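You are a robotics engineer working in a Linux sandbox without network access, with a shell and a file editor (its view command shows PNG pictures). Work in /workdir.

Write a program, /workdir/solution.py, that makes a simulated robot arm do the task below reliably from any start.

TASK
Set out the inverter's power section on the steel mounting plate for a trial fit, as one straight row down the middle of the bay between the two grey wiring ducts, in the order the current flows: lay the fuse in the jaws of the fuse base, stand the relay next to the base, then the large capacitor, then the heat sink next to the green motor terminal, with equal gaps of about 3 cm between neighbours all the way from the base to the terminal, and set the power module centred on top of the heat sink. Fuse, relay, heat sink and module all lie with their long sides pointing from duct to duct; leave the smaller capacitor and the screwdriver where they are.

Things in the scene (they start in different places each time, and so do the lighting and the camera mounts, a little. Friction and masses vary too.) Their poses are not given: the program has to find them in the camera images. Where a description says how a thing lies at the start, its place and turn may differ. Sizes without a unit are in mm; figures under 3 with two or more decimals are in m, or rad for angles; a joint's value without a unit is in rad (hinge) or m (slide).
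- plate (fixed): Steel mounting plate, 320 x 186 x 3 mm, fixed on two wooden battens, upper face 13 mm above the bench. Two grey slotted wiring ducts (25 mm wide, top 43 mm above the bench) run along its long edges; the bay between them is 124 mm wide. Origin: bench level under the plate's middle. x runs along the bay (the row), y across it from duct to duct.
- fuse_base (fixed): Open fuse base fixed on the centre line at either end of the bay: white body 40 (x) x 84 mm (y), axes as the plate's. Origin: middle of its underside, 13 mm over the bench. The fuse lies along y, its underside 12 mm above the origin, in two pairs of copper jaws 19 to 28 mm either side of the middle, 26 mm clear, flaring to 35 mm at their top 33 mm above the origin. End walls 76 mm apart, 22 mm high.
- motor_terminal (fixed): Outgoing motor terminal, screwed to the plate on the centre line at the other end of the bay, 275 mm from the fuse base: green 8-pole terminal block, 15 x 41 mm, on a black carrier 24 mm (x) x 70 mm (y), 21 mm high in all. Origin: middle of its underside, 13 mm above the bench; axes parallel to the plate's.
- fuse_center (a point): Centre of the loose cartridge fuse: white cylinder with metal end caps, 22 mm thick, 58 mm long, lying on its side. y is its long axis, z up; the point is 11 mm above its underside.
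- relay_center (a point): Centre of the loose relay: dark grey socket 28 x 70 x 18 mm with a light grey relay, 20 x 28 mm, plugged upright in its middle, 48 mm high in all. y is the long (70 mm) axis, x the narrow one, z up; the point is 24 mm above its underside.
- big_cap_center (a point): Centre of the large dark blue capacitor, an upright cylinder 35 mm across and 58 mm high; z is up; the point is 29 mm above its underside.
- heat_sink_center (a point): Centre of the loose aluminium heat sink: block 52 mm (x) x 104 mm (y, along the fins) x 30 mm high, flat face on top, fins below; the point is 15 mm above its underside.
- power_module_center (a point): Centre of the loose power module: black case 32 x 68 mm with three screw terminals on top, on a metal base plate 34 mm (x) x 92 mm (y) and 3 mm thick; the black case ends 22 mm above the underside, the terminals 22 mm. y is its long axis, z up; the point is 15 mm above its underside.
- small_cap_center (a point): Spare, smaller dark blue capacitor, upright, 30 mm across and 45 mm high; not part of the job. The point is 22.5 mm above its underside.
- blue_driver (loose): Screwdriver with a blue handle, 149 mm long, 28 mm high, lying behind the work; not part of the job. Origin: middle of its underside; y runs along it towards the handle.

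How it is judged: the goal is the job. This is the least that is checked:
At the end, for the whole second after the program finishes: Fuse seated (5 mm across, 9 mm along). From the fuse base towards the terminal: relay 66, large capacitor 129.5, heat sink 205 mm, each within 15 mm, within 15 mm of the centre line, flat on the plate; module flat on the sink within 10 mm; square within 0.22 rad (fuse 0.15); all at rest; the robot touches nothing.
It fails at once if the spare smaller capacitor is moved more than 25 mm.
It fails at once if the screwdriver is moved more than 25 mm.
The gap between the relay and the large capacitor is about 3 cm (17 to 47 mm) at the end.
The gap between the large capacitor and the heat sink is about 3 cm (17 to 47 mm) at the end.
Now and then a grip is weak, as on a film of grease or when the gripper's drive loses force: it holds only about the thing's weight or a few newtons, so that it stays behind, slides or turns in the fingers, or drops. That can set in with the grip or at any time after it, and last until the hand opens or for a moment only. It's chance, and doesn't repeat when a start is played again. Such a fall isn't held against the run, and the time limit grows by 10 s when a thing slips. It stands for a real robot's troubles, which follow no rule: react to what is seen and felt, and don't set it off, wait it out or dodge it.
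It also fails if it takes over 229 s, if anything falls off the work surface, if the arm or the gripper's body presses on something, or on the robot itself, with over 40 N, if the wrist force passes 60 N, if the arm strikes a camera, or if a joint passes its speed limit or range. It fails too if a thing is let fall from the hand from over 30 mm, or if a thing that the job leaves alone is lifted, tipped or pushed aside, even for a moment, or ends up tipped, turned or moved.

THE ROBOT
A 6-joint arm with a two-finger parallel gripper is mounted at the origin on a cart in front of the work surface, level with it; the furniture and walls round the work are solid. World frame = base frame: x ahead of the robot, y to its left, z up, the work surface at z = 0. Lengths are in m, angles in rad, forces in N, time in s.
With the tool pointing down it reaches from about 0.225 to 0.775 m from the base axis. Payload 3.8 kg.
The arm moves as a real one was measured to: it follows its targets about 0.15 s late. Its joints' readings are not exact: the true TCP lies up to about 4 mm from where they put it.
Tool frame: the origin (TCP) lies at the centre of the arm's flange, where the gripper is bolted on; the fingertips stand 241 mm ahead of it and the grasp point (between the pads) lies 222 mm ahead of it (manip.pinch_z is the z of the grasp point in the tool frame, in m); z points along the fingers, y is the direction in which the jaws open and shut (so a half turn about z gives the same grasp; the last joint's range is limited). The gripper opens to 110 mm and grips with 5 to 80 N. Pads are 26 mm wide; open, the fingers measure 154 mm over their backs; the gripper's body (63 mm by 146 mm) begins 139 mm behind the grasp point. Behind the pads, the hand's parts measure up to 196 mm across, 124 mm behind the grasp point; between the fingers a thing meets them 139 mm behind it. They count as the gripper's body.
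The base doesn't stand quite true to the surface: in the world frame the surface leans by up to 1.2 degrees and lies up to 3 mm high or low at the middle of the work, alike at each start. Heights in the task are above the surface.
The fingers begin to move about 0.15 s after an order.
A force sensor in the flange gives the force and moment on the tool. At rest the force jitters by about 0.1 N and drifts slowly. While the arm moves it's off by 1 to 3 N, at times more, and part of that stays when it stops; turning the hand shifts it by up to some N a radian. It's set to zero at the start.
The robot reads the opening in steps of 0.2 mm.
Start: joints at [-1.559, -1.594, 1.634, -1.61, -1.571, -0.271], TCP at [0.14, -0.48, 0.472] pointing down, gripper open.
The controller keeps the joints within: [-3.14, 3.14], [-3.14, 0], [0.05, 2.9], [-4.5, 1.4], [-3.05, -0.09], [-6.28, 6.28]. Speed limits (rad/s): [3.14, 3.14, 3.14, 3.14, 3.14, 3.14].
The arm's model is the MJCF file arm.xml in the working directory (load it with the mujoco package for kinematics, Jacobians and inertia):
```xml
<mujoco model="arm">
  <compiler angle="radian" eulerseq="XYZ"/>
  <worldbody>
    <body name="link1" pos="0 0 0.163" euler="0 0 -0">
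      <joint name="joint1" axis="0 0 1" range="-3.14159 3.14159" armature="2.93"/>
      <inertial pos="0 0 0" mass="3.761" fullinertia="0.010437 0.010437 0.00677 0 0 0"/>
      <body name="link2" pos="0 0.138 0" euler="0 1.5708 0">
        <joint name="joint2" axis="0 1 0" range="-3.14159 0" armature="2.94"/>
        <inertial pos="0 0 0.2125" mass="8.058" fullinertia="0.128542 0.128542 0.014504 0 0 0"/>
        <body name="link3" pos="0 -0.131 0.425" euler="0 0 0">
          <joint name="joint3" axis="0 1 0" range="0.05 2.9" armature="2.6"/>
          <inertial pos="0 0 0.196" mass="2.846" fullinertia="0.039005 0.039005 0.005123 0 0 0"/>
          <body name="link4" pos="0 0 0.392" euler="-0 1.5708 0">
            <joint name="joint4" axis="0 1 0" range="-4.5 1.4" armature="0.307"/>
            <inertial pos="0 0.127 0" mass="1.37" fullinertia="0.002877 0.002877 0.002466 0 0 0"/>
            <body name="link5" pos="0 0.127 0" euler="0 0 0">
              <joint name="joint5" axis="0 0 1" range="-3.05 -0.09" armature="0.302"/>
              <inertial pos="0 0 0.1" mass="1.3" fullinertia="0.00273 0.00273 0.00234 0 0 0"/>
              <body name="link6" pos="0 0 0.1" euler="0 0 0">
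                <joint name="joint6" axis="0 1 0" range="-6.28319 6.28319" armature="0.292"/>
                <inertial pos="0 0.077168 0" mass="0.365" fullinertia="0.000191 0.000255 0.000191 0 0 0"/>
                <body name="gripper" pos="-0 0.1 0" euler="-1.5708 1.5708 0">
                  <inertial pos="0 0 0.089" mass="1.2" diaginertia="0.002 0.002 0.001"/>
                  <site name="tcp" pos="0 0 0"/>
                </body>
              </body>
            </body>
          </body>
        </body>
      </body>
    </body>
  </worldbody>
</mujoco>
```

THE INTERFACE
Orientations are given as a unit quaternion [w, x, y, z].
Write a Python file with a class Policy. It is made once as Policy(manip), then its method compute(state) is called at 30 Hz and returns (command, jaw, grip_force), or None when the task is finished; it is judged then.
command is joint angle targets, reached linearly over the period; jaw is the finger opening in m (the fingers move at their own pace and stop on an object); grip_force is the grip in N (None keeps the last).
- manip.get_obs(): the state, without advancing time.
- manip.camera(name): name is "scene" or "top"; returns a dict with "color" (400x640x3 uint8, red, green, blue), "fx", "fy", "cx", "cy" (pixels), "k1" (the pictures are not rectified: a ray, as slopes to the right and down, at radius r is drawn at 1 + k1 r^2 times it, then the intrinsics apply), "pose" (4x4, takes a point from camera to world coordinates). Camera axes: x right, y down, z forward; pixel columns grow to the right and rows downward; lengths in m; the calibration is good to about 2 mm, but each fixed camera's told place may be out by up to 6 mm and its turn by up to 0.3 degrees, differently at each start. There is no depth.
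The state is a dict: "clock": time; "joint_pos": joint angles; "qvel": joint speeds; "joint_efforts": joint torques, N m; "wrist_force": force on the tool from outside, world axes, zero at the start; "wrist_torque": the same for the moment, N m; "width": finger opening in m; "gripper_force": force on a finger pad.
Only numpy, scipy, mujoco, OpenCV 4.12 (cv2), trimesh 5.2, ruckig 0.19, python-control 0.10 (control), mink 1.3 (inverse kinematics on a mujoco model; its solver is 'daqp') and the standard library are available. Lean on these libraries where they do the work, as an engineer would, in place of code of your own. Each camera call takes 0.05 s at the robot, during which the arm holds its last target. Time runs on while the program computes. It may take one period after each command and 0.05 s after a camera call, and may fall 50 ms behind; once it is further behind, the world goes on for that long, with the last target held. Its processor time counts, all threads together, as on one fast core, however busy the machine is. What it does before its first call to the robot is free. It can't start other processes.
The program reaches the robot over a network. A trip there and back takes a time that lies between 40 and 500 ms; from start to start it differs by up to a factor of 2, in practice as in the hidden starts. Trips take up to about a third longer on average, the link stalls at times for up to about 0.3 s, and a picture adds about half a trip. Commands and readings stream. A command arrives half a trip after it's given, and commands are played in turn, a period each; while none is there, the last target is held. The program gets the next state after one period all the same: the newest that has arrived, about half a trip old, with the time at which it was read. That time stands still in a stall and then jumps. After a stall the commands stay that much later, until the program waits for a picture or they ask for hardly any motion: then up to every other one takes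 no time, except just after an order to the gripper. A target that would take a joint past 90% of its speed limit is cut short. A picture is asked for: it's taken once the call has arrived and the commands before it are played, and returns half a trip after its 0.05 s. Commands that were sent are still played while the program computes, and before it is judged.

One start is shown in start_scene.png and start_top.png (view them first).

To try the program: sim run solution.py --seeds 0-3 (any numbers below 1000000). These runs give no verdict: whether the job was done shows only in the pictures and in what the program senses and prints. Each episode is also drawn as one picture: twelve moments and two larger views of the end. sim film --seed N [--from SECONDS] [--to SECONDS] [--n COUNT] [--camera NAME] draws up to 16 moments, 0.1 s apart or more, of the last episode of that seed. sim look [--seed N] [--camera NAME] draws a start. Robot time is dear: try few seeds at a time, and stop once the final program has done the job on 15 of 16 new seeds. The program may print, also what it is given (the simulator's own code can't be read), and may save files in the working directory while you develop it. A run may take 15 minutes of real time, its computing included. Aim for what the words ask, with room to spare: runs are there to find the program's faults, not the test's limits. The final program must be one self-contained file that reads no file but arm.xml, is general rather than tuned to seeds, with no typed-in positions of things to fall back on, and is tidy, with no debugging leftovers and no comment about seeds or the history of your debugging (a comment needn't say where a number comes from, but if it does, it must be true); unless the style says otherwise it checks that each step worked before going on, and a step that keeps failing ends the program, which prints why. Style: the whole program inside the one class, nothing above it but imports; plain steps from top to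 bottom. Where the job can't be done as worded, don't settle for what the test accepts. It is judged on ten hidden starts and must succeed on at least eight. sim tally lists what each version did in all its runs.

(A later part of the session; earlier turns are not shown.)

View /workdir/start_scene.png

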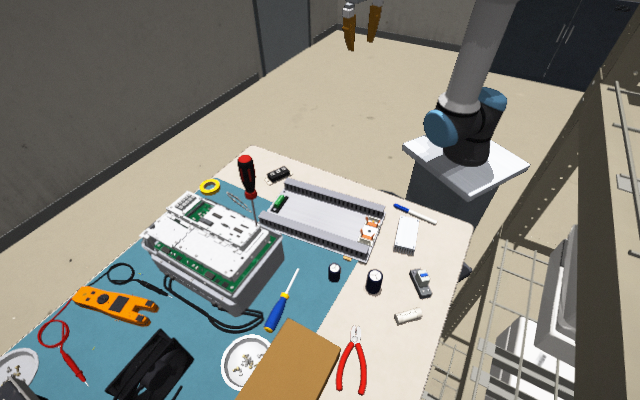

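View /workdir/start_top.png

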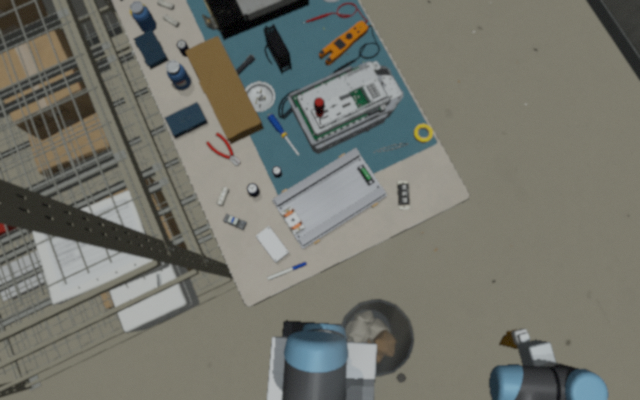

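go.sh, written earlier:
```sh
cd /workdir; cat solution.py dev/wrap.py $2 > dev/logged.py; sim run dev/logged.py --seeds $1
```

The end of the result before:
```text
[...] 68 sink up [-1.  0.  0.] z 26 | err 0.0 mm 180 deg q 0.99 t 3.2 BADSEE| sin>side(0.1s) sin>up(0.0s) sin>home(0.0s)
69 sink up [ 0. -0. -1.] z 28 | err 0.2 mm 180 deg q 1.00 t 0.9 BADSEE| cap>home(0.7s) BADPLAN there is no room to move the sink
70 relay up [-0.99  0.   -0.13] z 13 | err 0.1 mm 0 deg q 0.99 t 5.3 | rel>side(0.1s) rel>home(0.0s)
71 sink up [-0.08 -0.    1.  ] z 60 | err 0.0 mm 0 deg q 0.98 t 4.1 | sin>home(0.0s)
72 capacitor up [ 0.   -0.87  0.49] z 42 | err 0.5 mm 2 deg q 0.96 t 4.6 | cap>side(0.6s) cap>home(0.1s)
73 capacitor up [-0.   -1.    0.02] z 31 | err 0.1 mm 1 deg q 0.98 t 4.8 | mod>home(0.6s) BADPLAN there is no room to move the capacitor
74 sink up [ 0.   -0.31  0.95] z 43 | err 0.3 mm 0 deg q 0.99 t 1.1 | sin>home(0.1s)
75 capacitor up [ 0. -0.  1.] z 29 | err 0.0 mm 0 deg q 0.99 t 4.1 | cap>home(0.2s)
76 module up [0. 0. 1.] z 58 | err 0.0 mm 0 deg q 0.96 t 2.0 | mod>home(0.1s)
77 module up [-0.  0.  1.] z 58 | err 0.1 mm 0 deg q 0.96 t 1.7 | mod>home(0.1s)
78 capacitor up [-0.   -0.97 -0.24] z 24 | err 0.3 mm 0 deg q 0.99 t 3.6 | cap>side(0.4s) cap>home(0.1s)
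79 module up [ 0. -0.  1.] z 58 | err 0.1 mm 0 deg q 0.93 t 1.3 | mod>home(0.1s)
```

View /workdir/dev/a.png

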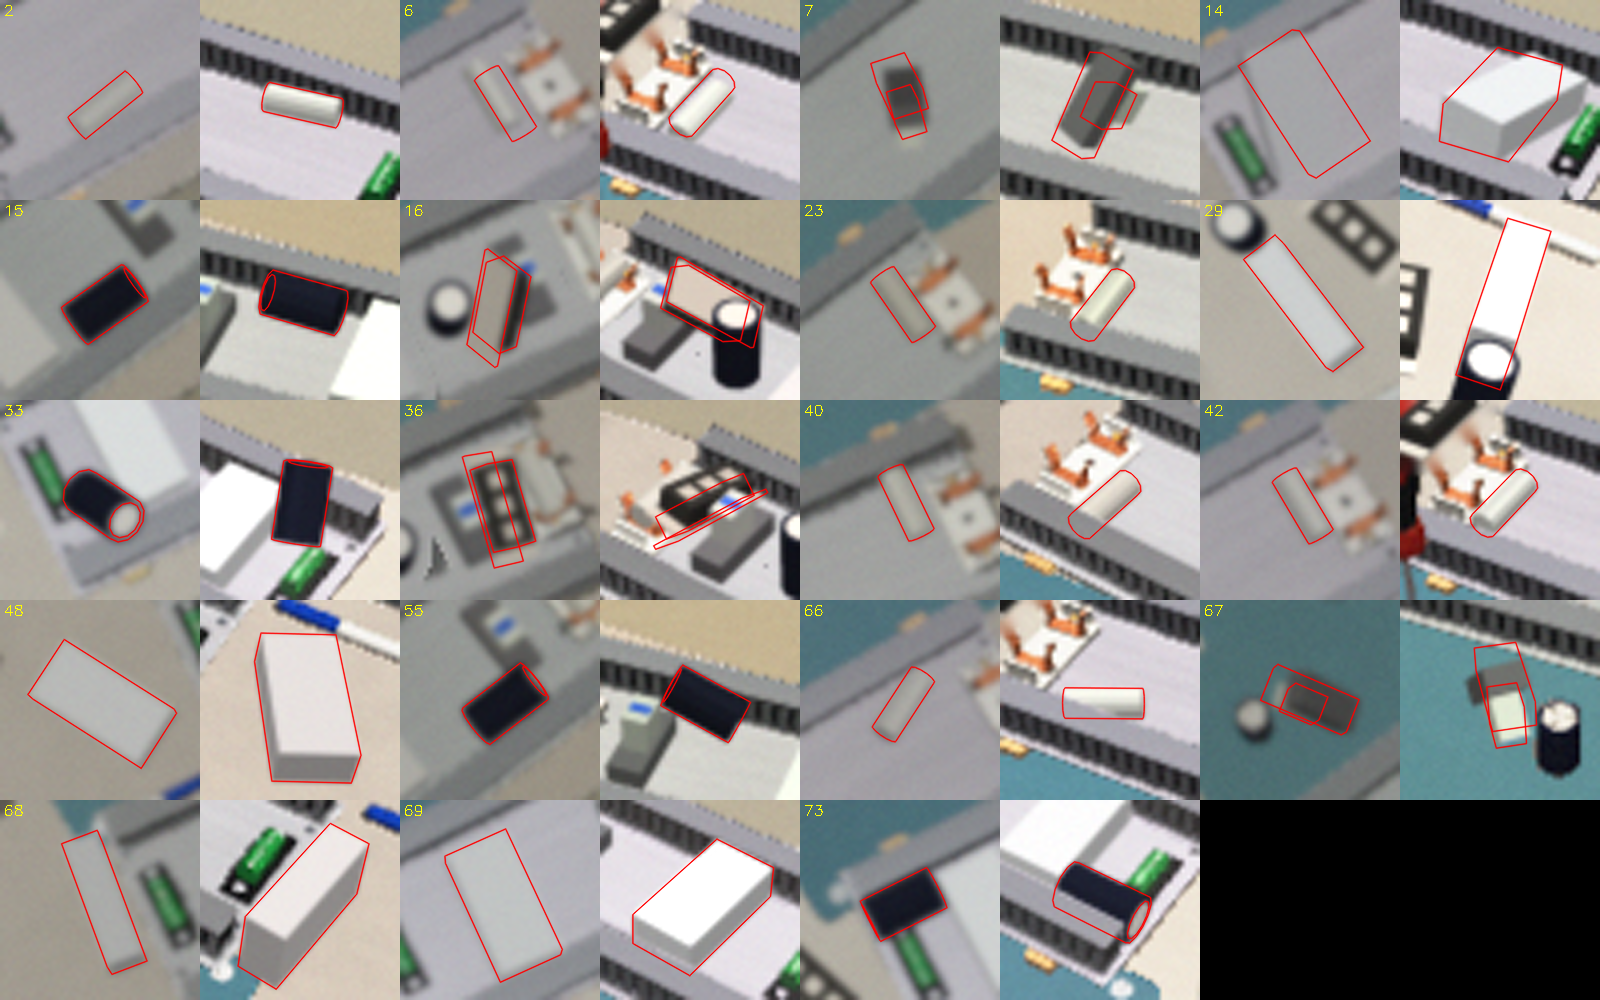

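```bash
cd /workdir; PYTHONPATH=dev python - <<'E'
from ed import *
s=open('solution.py').read();a=s.index("        # Ways to hold a part");b=s.index("        finger = [square")
s=s[:a]+'''        # Ways to hold a part: rotation vector that takes the part's y axis to the jaws' direction, width,
        # height of the held point over the part's centre, how far the fingertips pass it, and a penalty.
        on_x, on_y, on_z = (0, 0, np.pi / 2), (0, 0, 0), (np.pi / 2, 0, 0)
        self.holds = {
            "fuse": [(on_x, 0.022, 0, 0.007, 0), (on_x, 0.022, 0, 0.003, 4), (on_y, 0.058, 0, 0.006, 5)],
            "relay": [(on_x, 0.020, 0.009, 0.011, 0), (on_y, 0.028, 0.009, 0.010, 0.3), (on_y, 0.028, 0.011, 0.001, 3),
                      (on_x, 0.028, -0.012, 0.005, 4), (on_y, 0.070, -0.012, 0.002, 4)],
            "capacitor": [((0, 0, turn), 0.035, *rest) for turn in np.arange(6) * np.pi / 6
                          for rest in ((0.007, 0.012, 0), (0.003, 0.006, 3))] + [(on_z, 0.058, 0, 0.006, 5)],
            "sink": [(on_x, 0.052, 0, 0.008, 0), (on_x, 0.052, 0, 0, 4), (on_y, 0.104, 0, 0.004, 6)],
            "module": [(on_x, 0.032, -0.003, 0.007, 0), (on_y, 0.068, -0.003, 0.005, 3),
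                       (on_x, 0.032, -0.003, 0, 5), (on_y, 0.068, 0, -0.001, 6)],
        }

'''+s[b:]
open('solution.py','w').write(s)
rep("(azimuth, width, height, depth, dislike)","(turn, width, height, depth, penalty)");rep("[0, 0, height], [0, 0, azimuth])","[0, 0, height], turn)")
rep("cost + dislike >=","cost + penalty >=");rep("more + dislike","more + penalty")
rep('"sink": [box(52, 104, -15, 15, (1.15, 1.2, 1.28))]','"sink": [box(52, 104, -15, -14, 0.7), box(52, 104, -14, 15, (1.15, 1.2, 1.28))]')
meth('next_move','''
    def next_move(self, waiting):
        """The first part that can go to its place, or else to a spot from which it can.

        As a last resort the tapered fingertips may feel their way into a gap that looks too tight.
        """
        for least_room, name in itertools.product((0.001, -0.005), waiting):
            goals = [] if name == "module" and "sink" in waiting else [self.goal(name)]
            if self.pose[name][2, 2] < 0.99 or self.pose[name][2, 3] > self.drop(name) + 0.006 or least_room < 0:
                goals += self.stopovers(name)
            for goal in goals:
                if plan := self.plan(name, goal, least_room):
                    return plan
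        raise RuntimeError(f"there is no room to move the {waiting[0]}")
''')
rep("return [upright, lying] if self.pose[name][2, 2] < 0.7 else [upright]","return upright + lying if self.pose[name][2, 2] < 0.9 else upright")
rep("def plan(self, name, goal):","def plan(self, name, goal, least_room):")
rep("self.judge(hand, width, others), hand)","self.judge(hand, width, others, least_room), hand)")
rep("self.judge(place, width, others)","self.judge(place, width, others, 0.001)")
rep("def judge(self, hand, width, others):","def judge(self, hand, width, others, least_room):")
rep('''            if room > 0.001 and points[:, 2].min() > 0.002:
                cost = 0.02 / min(room, 0.015) +''','''            if room > least_room and self.rack_room(points) > 0 and points[:, 2].min() > 0.002:
                cost = 0.02 / min(room - least_room + 0.001, 0.015) +''')
rep('"askew": not upright}','"wary": not upright or least_room < 0}')
s=open('solution.py').read().replace('plan["askew"]','plan["wary"]');open('solution.py','w').write(s)
meth('follow_parts','''
    def follow_parts(self, moved, expected):
        """Find the part just handled, and any other whose picture has changed."""
        for cam in self.cams.values():
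            bare = (abs(cam["image"] - 1).max(-1) < 0.05).astype(np.uint8)
            bare = cv2.morphologyEx(bare, cv2.MORPH_OPEN, np.ones((5, 5)))
            cam["empty"] = np.where(bare[..., None], cam["image"], cam["empty"])
        self.pose[moved] = expected
        lost = {}
        for name in [moved] + [name for name in self.holds if name != moved and self.looks_changed(name)]:
            guess = self.pose[name]
            nearby = self.match_near(self.foreground(name), self.shape[name], guess, 0.012, (-0.2, 0, 0.2))[1]
            quality, pose = self.best_fit(name, [guess, nearby], None if name == moved else guess)
            self.pose[name] = pose
            if quality < 0.5 or np.linalg.norm((pose - guess)[:3, 3]) > 0.008 or abs(pose - guess)[2, :3].max() > 0.05:
                lost[name] = pose
        for name in lost:
            del self.pose[name]
        for name, pose in lost.items():
            quality, self.pose[name] = self.best_fit(name, [pose] + self.fallen_poses(name), pose)
            if quality < 0.15:
                raise RuntimeError(f"the {name} is nowhere to be seen")
        self.remember_background()
''')
rep('''            if (yield from self.pick(plan)):
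                yield from self.place(plan)
            yield from self.look()
            self.follow_parts(name, plan["goal"])
''','''            if self.state["clock"] > self.LAST_START:
                raise RuntimeError(f"there is no time left to move the {name}")
            delivered = (yield from self.pick(plan)) and (yield from self.place(plan))
            yield from self.look()
            self.follow_parts(name, plan["goal"] if delivered else self.pose[name])
''')
rep("    GRIP = 15.0\n","    GRIP = 15.0\n    LAST_START = 215             # no move is begun later than this\n")
rep('''from the fingers.")
        else:
            yield from self.let_go(plan["release"])
''','''from the fingers.")
            return False
        yield from self.let_go(plan["release"])
        return True
''')
rep("and set it down by feel.","and set it down by feel; tells whether it got there.")
rep("self.travel(self.frame([0.31, -0.13, 0.15]) @ self.DOWN, 0.11)","self.travel(self.home, 0.11)")
rep("Draw the arm back from the bench and take both pictures.","Draw the arm back to where it started, out of view, and take both pictures.")
rep("        self.hand = self.felt_hand()\n","        self.home = self.hand = self.felt_hand()\n")
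rep('''            colours = np.minimum(tints * light.clip(0.45 + 0.35 * up, 1.7 - 0.4 * up)[:, None], 255 / cam["white"])
''','''            shade = np.clip(1.2 * np.median(empty), 0.55, 1)
            light = light.clip(shade * (0.45 + 0.35 * up), 1.7 - 0.4 * up)
            colours = np.minimum(tints * light[:, None], 255 / cam["white"])
''')
rep("p.follow_parts(n,g);","p.follow_parts(n,p.pose[n]);",'dev/drop.py')
rep("    m=p.physics[n];d=","    import copy;m=copy.copy(p.physics[n]);m.geom_solref[:]=[.01,1.5];m.geom_friction[:,0]=.5;d=",'dev/drop.py')
rep("    for _ in p.move(p.frame([.31,-.13,.15])@p.DOWN):pass\n","",'dev/t8.py')
E
python dev/drop.py "range(100)" | sort -n > data/drop.txt; grep BAD data/drop.txt; wc -l data/drop.txt; grep -o '([0-9.]*s)' data/drop.txt | sort | tail -3;  python dev/off.py "range(80)" | sort -n > data/off.txt; python dev/sum.py | grep -A1 minscore; python dev/t8.py | grep -v lean
```

```bash
cd /workdir; mkdir -p data/old; sed -i "s/^                for n in s.holds: s.say('END', n, s.err(n))/                s.say('END', *['%s %s' % (n[:3], (np.linalg.solve(s.goal(n), s.pose[n]))[:3, 3] * 1000) for n in s.holds])/" dev/wrap.py; bash dev/go.sh 20,23,8,79
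```

```text
0 data/drop.txt
fuse 80 minscore 0.6 
  margin [(24, 0.62, 0.6, 0.79, 2.0), (64, 0.65, 0.59, 0.89, 4.0), (30, 0.65, 0.57, 0.77, 5.0), (52, 0.75, 0.66, 0.74, 4.0), (45, 0.6, 0.5, 0.82, 9.0)] 
--
rela 80 minscore 0.58 
  margin [(48, 0.77, 0.5, 0.8, 0.0), (31, 0.68, 0.41, 0.81, 3.0), (68, 0.73, 0.43, 0.85, 1.0), (32, 0.85, 0.54, 0.82, 2.0), (20, 0.58, 0.26, 0.73, 1.0)] 
--
capa 80 minscore 0.7 
  margin [(29, 0.7, 0.59, 0.67, 2.0), (20, 0.81, 0.59, 0.72, 1.0), (21, 0.86, 0.6, 0.74, 2.0), (33, 0.85, 0.59, 0.68, 1.0), (39, 0.84, 0.58, 0.65, 1.0)] 
--
spar 80 minscore 0.64 
  margin [(21, 0.75, 0.54, -0.99, 0.0), (48, 0.73, 0.52, -0.98, 0.0), (76, 0.71, 0.47, -0.99, 0.0), (67, 0.75, 0.49, -0.99, 0.0), (18, 0.72, 0.45, -0.99, 0.0)] 
--
sink 80 minscore 0.82 
  margin [(73, 0.96, 0.52, 0.93, 1.0), (27, 1.02, 0.55, 0.94, 2.0), (32, 0.94, 0.47, 0.87, 1.0), (1, 0.91, 0.44, 0.96, 3.0), (43, 1.1, 0.61, 0.99, 0.0)] 
--
modu 80 minscore 0.64 
  margin [(34, 0.69, 0.39, 0.68, 0.0), (20, 0.64, 0.34, 0.75, 1.0), (66, 0.71, 0.4, 0.62, 1.0), (3, 0.75, 0.44, 0.76, 1.0), (27, 0.9, 0.59, 0.78, 1.0)] 
--
pen 80 minscore 0.63 
  margin [(64, 0.78, 0.78, -0.77, 0.0), (14, 0.69, 0.68, -0.98, 0.0), (72, 0.69, 0.68, -0.99, 0.0), (15, 0.76, 0.75, -0.98, 0.0), (24, 0.75, 0.74, -0.98, 0.0)] 
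[ 0.055  0.429 -0.507] [0.73  0.722 0.664] [0.055 0.06  0.06  0.06  0.061 0.062 0.062 0.063 0.063 0.064 0.065 0.065 0.068 0.069 0.07  0.071 0.072 0.072 0.072 0.073]
multiprocessing.pool.RemoteTraceback: 
"""
Traceback (most recent call last):
  File "/workdir/dev/drop.py", line 31, in one
    g=p.goal(n);pl=p.plan(n,g);u=rng.uniform(.3,1)
                   ~~~~~~^^^^^
TypeError: Policy.plan() missing 1 required positional argument: 'least_room'
"""

The above exception was the direct cause of the following exception:

Traceback (most recent call last):
  File "/workdir/dev/drop.py", line 52, in <module>
    A=[a for a in Pool(4).map(one,eval(sys.argv[1]),1) if a is not None]
                  ~~~~~~~~~~~^^^^^^^^^^^^^^^^^^^^^^^^^
TypeError: Policy.plan() missing 1 required positional argument: 'least_room'
```

```text
seed 20: ran (112.69 s, 12.82 s of it while the program computed)
  peaks (forces smoothed over 0.04 s; joint_speed as a share of its limit): {'wrist_N': 34.01, 'joint_speed': 0.78}
  printed:
    9.1   feel [ 600.8 -100.9   12. ] w 0.5 f 7.6
    13.6   feel [518.9  36.6  13.8] w 0.5 f 10.6
    18.0   feel [444.6  -7.7  42.7] w 0.5 f 11.1
    20.2 cal z@.55 0.4 slope [ 5.8 16.3] sights 6
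    33.1 pick sink from 20.2 [ 633.6 -278.4    7. ] lean 0.00 0.00 open 70 w 50.2/52 f 15.0 to [585.7 -82.5  20. ]
    37.7   feel [585.7 -82.5  20. ] w 50.2 f 15.0
    41.4   seen sink mm [-1.  -0.6 -0. ] yaw 0.007 up 1.000 q 0.84
    48.0 pick module from 41.4 [585.8 359.8   5. ] lean 0.00 0.00 open 50 w 31.4/32 f 15.0 to [584.6 -82.   48. ]
    53.5   feel [584.6 -82.   47.9] w 31.6 f 15.0
    56.9   seen module mm [-0.9  0.9 -0. ] yaw 0.006 up 1.000 q 0.69
    64.9 pick capacitor from 56.9 [544.7 284.7  24. ] lean 0.00 0.00 open 53 w 32.8/35 f 15.0 to [547.3 -17.5  37. ]
    70.0   feel [547.3 -17.5  37.1] w 32.8 f 15.0
    74.7   seen capacitor mm [-0.7  1.6 -0. ] yaw 0.000 up 1.000 q 0.81
    82.1 pick relay from 74.7 [551.9 224.6  23. ] lean 0.00 0.00 open 46 w 26.6/28 f 15.0 to [515.   37.2  36. ]
    87.0   feel [515.   37.2  36.2] w 26.6 f 15.0
    91.8   seen relay mm [-1.6  2.7 -0. ] yaw 0.015 up 1.000 q 0.77
    98.8 pick fuse from 91.8 [422.6 218.5   4. ] lean 0.00 0.00 open 40 w 20.0/22 f 15.0 to [481.4  94.   29. ]
    106.1   feel [481.4  94.   29.1] w 20.0 f 15.0
    109.9   seen fuse mm [-1.5  0.6 -0. ] yaw -0.003 up 1.000 q 0.78
    All five parts are seen in place.
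    109.9 END fus [-1.5  0.6 -0. ] rel [-1.6  2.7 -0. ] cap [-0.7  1.6 -0. ] sin [-1.  -0.6 -0. ] mod [-0.9  0.9 -0. ]
    data/run_2740289.pkl
seed 23: ran (112.49 s, 12.68 s of it while the program computed)
  peaks (forces smoothed over 0.04 s; joint_speed as a share of its limit): {'wrist_N': 34.33, 'joint_speed': 0.78}
  printed:
    9.6   feel [ 606.4 -104.9   11.9] w 0.5 f 7.6
    14.5   feel [541.6  41.4  13.9] w 0.5 f 8.6
    19.0   feel [462.5   6.5  43.1] w 0.5 f 10.8
    21.2 cal z@.55 0.3 slope [ 3.9 15.8] sights 6
    33.9 pick fuse from 21.2 [ 653.7 -213.1    4. ] lean 0.00 0.00 open 40 w 20.0/22 f 14.9 to [ 619.2 -151.4   29. ]
    40.5   feel [ 619.2 -151.4   29.1] w 20.0 f 14.9
    44.1   seen fuse mm [-0.3  0.4 -0. ] yaw 0.028 up 1.000 q 0.80
    50.5 pick relay from 44.1 [606.5 255.9  22. ] lean 0.00 0.00 open 38 w 19.9/20 f 15.0 to [592.1 -91.2  35. ]
    55.9   feel [592.1 -91.2  35. ] w 19.9 f 15.0
    59.5   seen relay mm [-0.7  0.3 -0. ] yaw 0.009 up 1.000 q 0.85
    66.5 pick sink from 59.5 [417.4 212.    7. ] lean 0.00 0.00 open 70 w 50.2/52 f 15.0 to [535.2  35.5  20. ]
    71.5   feel [535.2  35.5  20.2] w 50.2 f 15.0
    75.4   seen sink mm [-0.1  0.2 -0. ] yaw -0.005 up 1.000 q 0.92
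    82.2 pick capacitor from 75.4 [590.3 384.9  24. ] lean 0.00 0.00 open 53 w 32.8/35 f 15.0 to [566.1 -33.3  37. ]
    87.9   feel [566.1 -33.3  36.7] w 32.8 f 15.0
    92.5   seen capacitor mm [ 1.3  0.4 -0. ] yaw -0.000 up 1.000 q 0.73
    99.4 pick module from 92.5 [495.4 313.7   5. ] lean 0.00 0.00 open 50 w 31.4/32 f 15.0 to [535.1  35.4  48. ]
    104.9   feel [535.1  35.4  47.9] w 31.6 f 15.0
    108.5   seen sink mm [ 1.6 -0.8 -0. ] yaw -0.007 up 1.000 q 0.66
    108.5   seen module mm [-2.5  0.8 -0. ] yaw 0.008 up 1.000 q 0.74
    All five parts are seen in place.
    108.5 END fus [-0.3  0.4 -0. ] rel [-0.7  0.3 -0. ] cap [ 1.3  0.4 -0. ] sin [ 1.6 -0.8 -0. ] mod [-2.5  0.8 -0. ]
    data/run_2508906.pkl
seed 8: ran (115.2 s, 11.62 s of it while the program computed)
  peaks (forces smoothed over 0.04 s; joint_speed as a share of its limit): {'wrist_N': 32.27, 'joint_speed': 0.82}
  printed:
    9.6   feel [659.6 -90.7  12.4] w 0.5 f 6.9
    14.8   feel [569.9  41.8  14.1] w 0.5 f 4.6
    19.6   feel [498.3  -6.6  43. ] w 0.5 f 10.0
    21.9 cal z@.55 0.3 slope [ 4.5 15.4] sights 6
    34.6 pick sink from 21.9 [617.5 341.7   7. ] lean 0.00 0.00 open 70 w 50.2/52 f 15.0 to [642.8 -79.8  20. ]
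    39.6   feel [642.8 -79.8  25.5] w 50.1 f 15.0
    43.4   seen sink mm [-0.6  1.4 -0. ] yaw 0.011 up 1.000 q 0.74
    50.8 pick module from 43.4 [455.8 203.9   5. ] lean 0.00 0.00 open 50 w 31.4/32 f 15.0 to [643.7 -78.5  48. ]
    56.2   feel [643.7 -78.5  48. ] w 31.4 f 15.0
    59.8   seen module mm [-0.4 -2.2 -0. ] yaw 0.008 up 1.000 q 0.79
    66.9 pick capacitor from 59.8 [ 668.6 -259.3   24. ] lean 0.00 0.00 open 53 w 32.6/35 f 15.0 to [600.5 -17.3  37. ]
    72.3   feel [600.5 -17.3  37. ] w 32.8 f 15.0
    76.1   seen capacitor mm [ 1.2  0.2 -0. ] yaw 0.000 up 1.000 q 0.72
    83.4 pick relay from 76.1 [530.6 241.5  23. ] lean 0.00 0.00 open 46 w 26.6/28 f 15.0 to [564.9  35.3  36. ]
    88.8   feel [564.9  35.3  35.9] w 26.6 f 15.0
    93.8   seen relay mm [-0.8  0.3 -0. ] yaw 0.014 up 1.000 q 0.83
    100.6 pick fuse from 93.8 [509.9 366.1   8.1] lean 0.28 0.26 open 40 w 19.9/22 f 14.9 to [527.2  89.5  33.1]
    108.2   feel [527.2  89.5  33.3] w 19.7 f 15.0
    112.2   seen fuse mm [ 1.  -0.7 -0. ] yaw 0.004 up 1.000 q 0.81
    All five parts are seen in place.
    112.2 END fus [ 1.  -0.7 -0. ] rel [-0.8  0.3 -0. ] cap [ 1.2  0.2 -0. ] sin [-0.6  1.4 -0. ] mod [-0.4 -2.2 -0. ]
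    data/run_2428785.pkl
seed 79: ran (107.47 s, 12.03 s of it while the program computed)
  peaks (forces smoothed over 0.04 s; joint_speed as a share of its limit): {'wrist_N': 33.54, 'joint_speed': 0.82}
  printed:
    8.7   feel [613.4 -44.   12.9] w 0.5 f 8.8
    13.1   feel [552.6 103.9  15.1] w 0.5 f 9.5
    17.2   feel [472.6  71.   44.1] w 0.5 f 10.9
    19.4 cal z@.55 0.3 slope [ 4.8 16.2] sights 6
    32.1 pick fuse from 19.4 [ 639.5 -210.     4. ] lean 0.00 0.00 open 40 w 20.0/22 f 15.0 to [631.1 -99.7  29. ]
    38.6   feel [631.1 -99.7  29. ] w 20.0 f 15.0
    42.3   seen fuse mm [ 1.3 -1.3 -0. ] yaw -0.004 up 1.000 q 0.82
    48.6 pick relay from 42.3 [590.3 361.2  22. ] lean 0.00 0.00 open 38 w 19.9/20 f 15.0 to [605.2 -39.   35. ]
    54.2   feel [605.2 -39.   34.9] w 19.9 f 15.0
    57.9   seen relay mm [-0.1  1.  -0. ] yaw 0.031 up 1.000 q 0.81
    64.1 pick sink from 57.9 [473.2 339.3   7. ] lean 0.10 0.00 open 64 w 51.1/52 f 14.8 to [550.6  88.8  20. ]
    68.8   feel [550.6  88.8  22. ] w 50.7 f 14.8
    72.7   seen sink mm [-0.3  2.8 -0. ] yaw 0.011 up 1.000 q 0.95
    79.2 pick capacitor from 72.7 [542.9 269.2  24. ] lean 0.00 0.00 open 53 w 32.8/35 f 15.0 to [580.2  19.4  37. ]
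    84.1   feel [580.2  19.4  37.1] w 32.8 f 15.0
    88.4   seen capacitor mm [ 1.3 -0.2 -0. ] yaw -0.000 up 1.000 q 0.67
    95.3 pick module from 88.4 [382.4 265.5   5. ] lean 0.00 0.00 open 50 w 31.4/32 f 15.0 to [548.1  87.4  48. ]
    100.3   feel [548.1  87.4  48. ] w 31.6 f 15.0
    104.0   seen module mm [-0.1  0.8 -0. ] yaw -0.007 up 1.000 q 0.50
    All five parts are seen in place.
    104.0 END fus [ 1.3 -1.3 -0. ] rel [-0.1  1.  -0. ] cap [ 1.3 -0.2 -0. ] sin [-0.3  2.8 -0. ] mod [-0.1  0.8 -0. ]
    data/run_2515211.pkl
seed 8 drawn, picture: /workdir/pics/film_12_8.png
seed 20 drawn, picture: /workdir/pics/film_12_20.png
seed 23 drawn, picture: /workdir/pics/film_12_23.png
seed 79 drawn, picture: /workdir/pics/film_12_79.png
4 run
```

```bash
cd /workdir; cat > dev/t13.py <<'E'
from rep import *
R=pickle.load(open(f'data/run_{sys.argv[1]}.pkl','rb'));p,_,_=restore(R,-1);a,b=map(float,sys.argv[2:4])
for st,r in R[0][::int(sys.argv[4])]:
    if a<st['clock']<b:
        p.state=st;x=p.felt_hand()[:3,3]*1000;p.state={'joint_pos':r[0]};print('%.2f'%st['clock'],x.round(1),'cmd %.1f'%(p.felt_hand()[2,3]*1000),st['wrist_force'].round(1),'%.1f %.1f'%(st['width']*1000,st['gripper_force']),r[1])
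E
python dev/t13.py 2428785 38 40.3 2
sed -i 's/p.plan(n,g)/p.plan(n,g,.001)/' dev/drop.py; python dev/drop.py "range(100)" | sort -n > data/drop.txt; grep BAD data/drop.txt; wc -l data/drop.txt; grep -o '([0-9.]*s)' data/drop.txt | sort | tail -3
PYTHONPATH=dev python - <<'E'
from ed import *
rep("        msg+=f' t {","        msg+=' ALT '+str([(round(float(a),2),b[:2,3].round(2).tolist()) for a,b in sorted(o[-1],key=lambda x:-x[0])[:4]])+' PEN '+str(p.pose['pen'][:2,3])\n        msg+=f' t {",'dev/off.py')
E
python dev/off.py "24,64,30,52,45,15,22,51" | sed 's/ capa.*ALT//'
```

View /workdir/pics/film_12_8.png

```text
38.02 [642.8 -79.7  67.8] cmd 26.0 [-3.3  9.8 -0.3] 49.9 15.0 0.0
38.08 [642.9 -79.7  62.5] cmd 26.0 [-3.5  8.7 -0.2] 49.9 15.0 0.0
38.14 [642.9 -79.7  56.3] cmd 26.0 [-1.5  8.4 -0.8] 49.9 15.0 0.0
38.21 [642.8 -79.7  48.4] cmd 26.0 [-2.5  8.4 -3.5] 49.9 15.0 0.0
38.27 [642.7 -79.7  40.6] cmd 26.0 [-3.1  8.9 -2.2] 49.9 15.0 0.0
38.33 [642.5 -79.7  34.9] cmd 26.0 [-2.6  9.8 -3.5] 49.9 15.0 0.0
38.41 [642.5 -79.7  29.9] cmd 26.0 [-2.4  8.4 -1.7] 49.9 15.0 0.0
38.48 [642.5 -79.7  27.5] cmd 26.0 [-2.9  8.9 -2.6] 49.9 15.0 0.0
38.55 [642.5 -79.7  26.4] cmd 26.0 [-2.7  8.8 -3.2] 49.9 15.0 0.0
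38.62 [642.6 -79.7  26. ] cmd 26.0 [-2.7  8.4 -2. ] 49.9 15.0 0.0
38.67 [642.6 -79.7  25.9] cmd 26.0 [-2.6  8.5 -2. ] 49.9 15.0 0.0
38.74 [642.6 -79.7  25.8] cmd 26.0 [-2.5  8.7 -2.3] 49.9 15.0 0.0
38.82 [642.7 -79.7  25.8] cmd 25.2 [-2.4  8.7 -1.8] 49.9 15.0 0.0
38.88 [642.6 -79.7  25.8] cmd 24.4 [-2.6  8.8 -2.5] 49.9 15.0 0.0
38.95 [642.6 -79.7  25.8] cmd 23.6 [-2.9  8.6 -2.1] 49.9 15.0 0.0
39.02 [642.7 -79.7  25.8] cmd 22.8 [-2.7  8.4 -2.1] 49.9 15.0 0.0
39.08 [642.7 -79.7  25.8] cmd 22.8 [-2.5  9.  -1.9] 49.9 15.0 0.0
39.15 [642.7 -79.7  25.8] cmd 22.8 [-2.8  9.1 -2. ] 49.9 15.0 0.0
39.21 [642.6 -79.7  25.7] cmd 22.7 [-3.1  8.9 -1.8] 49.9 15.0 0.0
39.27 [642.7 -79.7  25.5] cmd 22.5 [-2.7  9.2 -1.2] 49.9 15.0 0.0
39.35 [642.8 -79.8  25.1] cmd 22.3 [-4.1  8.9  4.1] 50.1 15.0 0.0
39.41 [643.  -79.8  24.9] cmd 22.9 [-5.   9.   9.1] 50.1 15.0 0.0
39.48 [643.3 -80.   24.6] cmd 24.6 [-5.   9.4 14.1] 50.1 15.0 0.0
39.54 [643.5 -80.   24.5] cmd 25.0 [-6.4  9.4 16.4] 50.1 15.0 0.0
39.61 [643.6 -80.   24.5] cmd 25.0 [-6.4  9.5 17.3] 50.1 15.0 0.064
39.68 [643.7 -80.   24.4] cmd 25.0 [-6.8  9.1 18.2] 50.1 15.0 0.064
39.73 [643.7 -80.1  24.4] cmd 25.0 [-7.2  9.7 19.3] 50.1 15.0 0.064
39.80 [643.8 -80.1  24.3] cmd 25.0 [-7.6  9.4 20.5] 50.1 15.0 0.064
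39.80 [643.8 -80.1  24.3] cmd 25.0 [-7.6  9.4 20.5] 50.1 15.0 0.064
39.80 [643.8 -80.1  24.3] cmd 25.0 [-7.6  9.4 20.5] 50.1 15.0 0.064
40.01 [643.5 -80.   25. ] cmd 25.0 [-2.1  8.3  3.3] 50.1 15.0 0.064
40.08 [643.1 -79.9  25. ] cmd 25.0 [-1.6  8.1  1.3] 50.1 15.0 0.064
40.14 [643.  -79.8  25. ] cmd 25.0 [-3.1  8.5  0. ] 57.4 0.0 0.064
40.21 [642.8 -79.8  24.9] cmd 25.0 [-2.5  8.2  0.2] 62.4 0.0 0.064
40.27 [642.8 -79.8  24.9] cmd 25.3 [-2.4  8.4 -0.2] 63.6 0.0 0.064
29 sink up [0.01 0.   1.  ] z 36 | err 27.7 mm 1 deg q 0.91 t 8.5 BADSEE| sin>home(0.0s)
67 relay up [ 0.    0.81 -0.58] z 25 | err 12.2 mm 1 deg q 0.55 t 4.3 BADSEE| sin>home(0.1s) cap>home(0.4s) mod>home(0.3s) BADPLAN there is no room to move the relay
68 sink up [ 0. -0. -1.] z 15 | err 0.1 mm 0 deg q 0.99 t 4.4 | cap>home(0.4s) mod>up(0.4s) mod>up(0.4s) mod>up(0.4s) mod>up(0.4s) mod>up(0.4s) mod>up(0.4s) mod>up(0.4s) mod>up(0.4s) BADLOOP
69 sink up [-0.  0. -1.] z 28 | err 0.3 mm 0 deg q 0.99 t 3.9 | cap>home(0.7s) mod>up(0.6s) mod>up(0.7s) mod>up(0.7s) mod>up(0.7s) mod>up(0.7s) mod>up(0.8s) mod>up(0.8s) mod>up(0.8s) BADLOOP
70 relay up [-0. -0. -1.] z 24 | err 0.0 mm 0 deg q 0.99 t 4.6 | sin>home(0.2s) cap>home(0.9s) mod>home(0.4s) BADPLAN there is no room to move the relay
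87 relay up [-0.   -0.81 -0.58] z 38 | err 8.1 mm 7 deg q 0.75 t 4.4 BADSEE| sin>up(0.2s) sin>up(0.2s) sin>up(0.2s) sin>up(0.2s) sin>up(0.2s) sin>up(0.2s) sin>up(0.2s) sin>up(0.2s) sin>up(0.2s) BADLOOP
90 relay up [-0.   -0.81 -0.58] z 25 | err 13.7 mm 59 deg q 0.60 t 4.1 BADSEE| sin>home(0.1s) cap>home(0.7s) mod>home(0.2s) BADPLAN there is no room to move the relay
95 capacitor up [ 0. -0.  1.] z 72 | err 28.3 mm 0 deg q 0.59 t 4.6 BADSEE| cap>home(0.3s)
100 data/drop.txt
(0.8s)
(0.8s)
(0.9s)
64  [(0.65, [0.65, -0.3]), (0.59, [0.77, 0.04]), (0.59, [0.34, 0.16]), (0.58, [0.79, 0.09])] PEN [0.387 0.058] t 1.8 5.5 0.6
24  [(0.62, [0.6, 0.26]), (0.6, [0.77, 0.04]), (0.59, [0.79, 0.09]), (0.58, [0.77, 0.08])] PEN [0.357 0.133] t 1.8 5.5 0.6
30  [(0.65, [0.6, 0.36]), (0.57, [0.79, 0.09]), (0.5, [0.77, 0.08]), (0.49, [0.72, 0.19])] PEN [0.353 0.133] t 1.7 5.4 0.6
52  [(0.75, [0.6, 0.33]), (0.66, [0.79, 0.01]), (0.63, [0.79, -0.0]), (0.59, [0.55, -0.19])] PEN [0.354 0.133] t 1.8 5.7 0.7
45  [(0.6, [0.42, 0.19]), (0.5, [0.8, -0.01]), (0.46, [0.79, 0.01]), (0.45, [0.79, 0.09])] PEN [0.354 0.136] t 1.5 5.6 0.7
15  [(0.78, [0.46, 0.33]), (0.61, [0.79, 0.09]), (0.57, [0.77, 0.04]), (0.56, [0.77, 0.08])] PEN [0.352 0.132] t 1.6 5.8 0.6
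22  [(0.81, [0.38, 0.26]), (0.56, [0.79, 0.09]), (0.52, [0.77, 0.08]), (0.48, [0.77, 0.04])] PEN [0.352 0.132] t 1.6 6.0 0.6
51  [(0.82, [0.55, 0.22]), (0.56, [0.79, 0.09]), (0.53, [0.77, 0.08]), (0.51, [0.77, 0.04])] PEN [0.352 0.132] t 1.6 6.0 0.6
```

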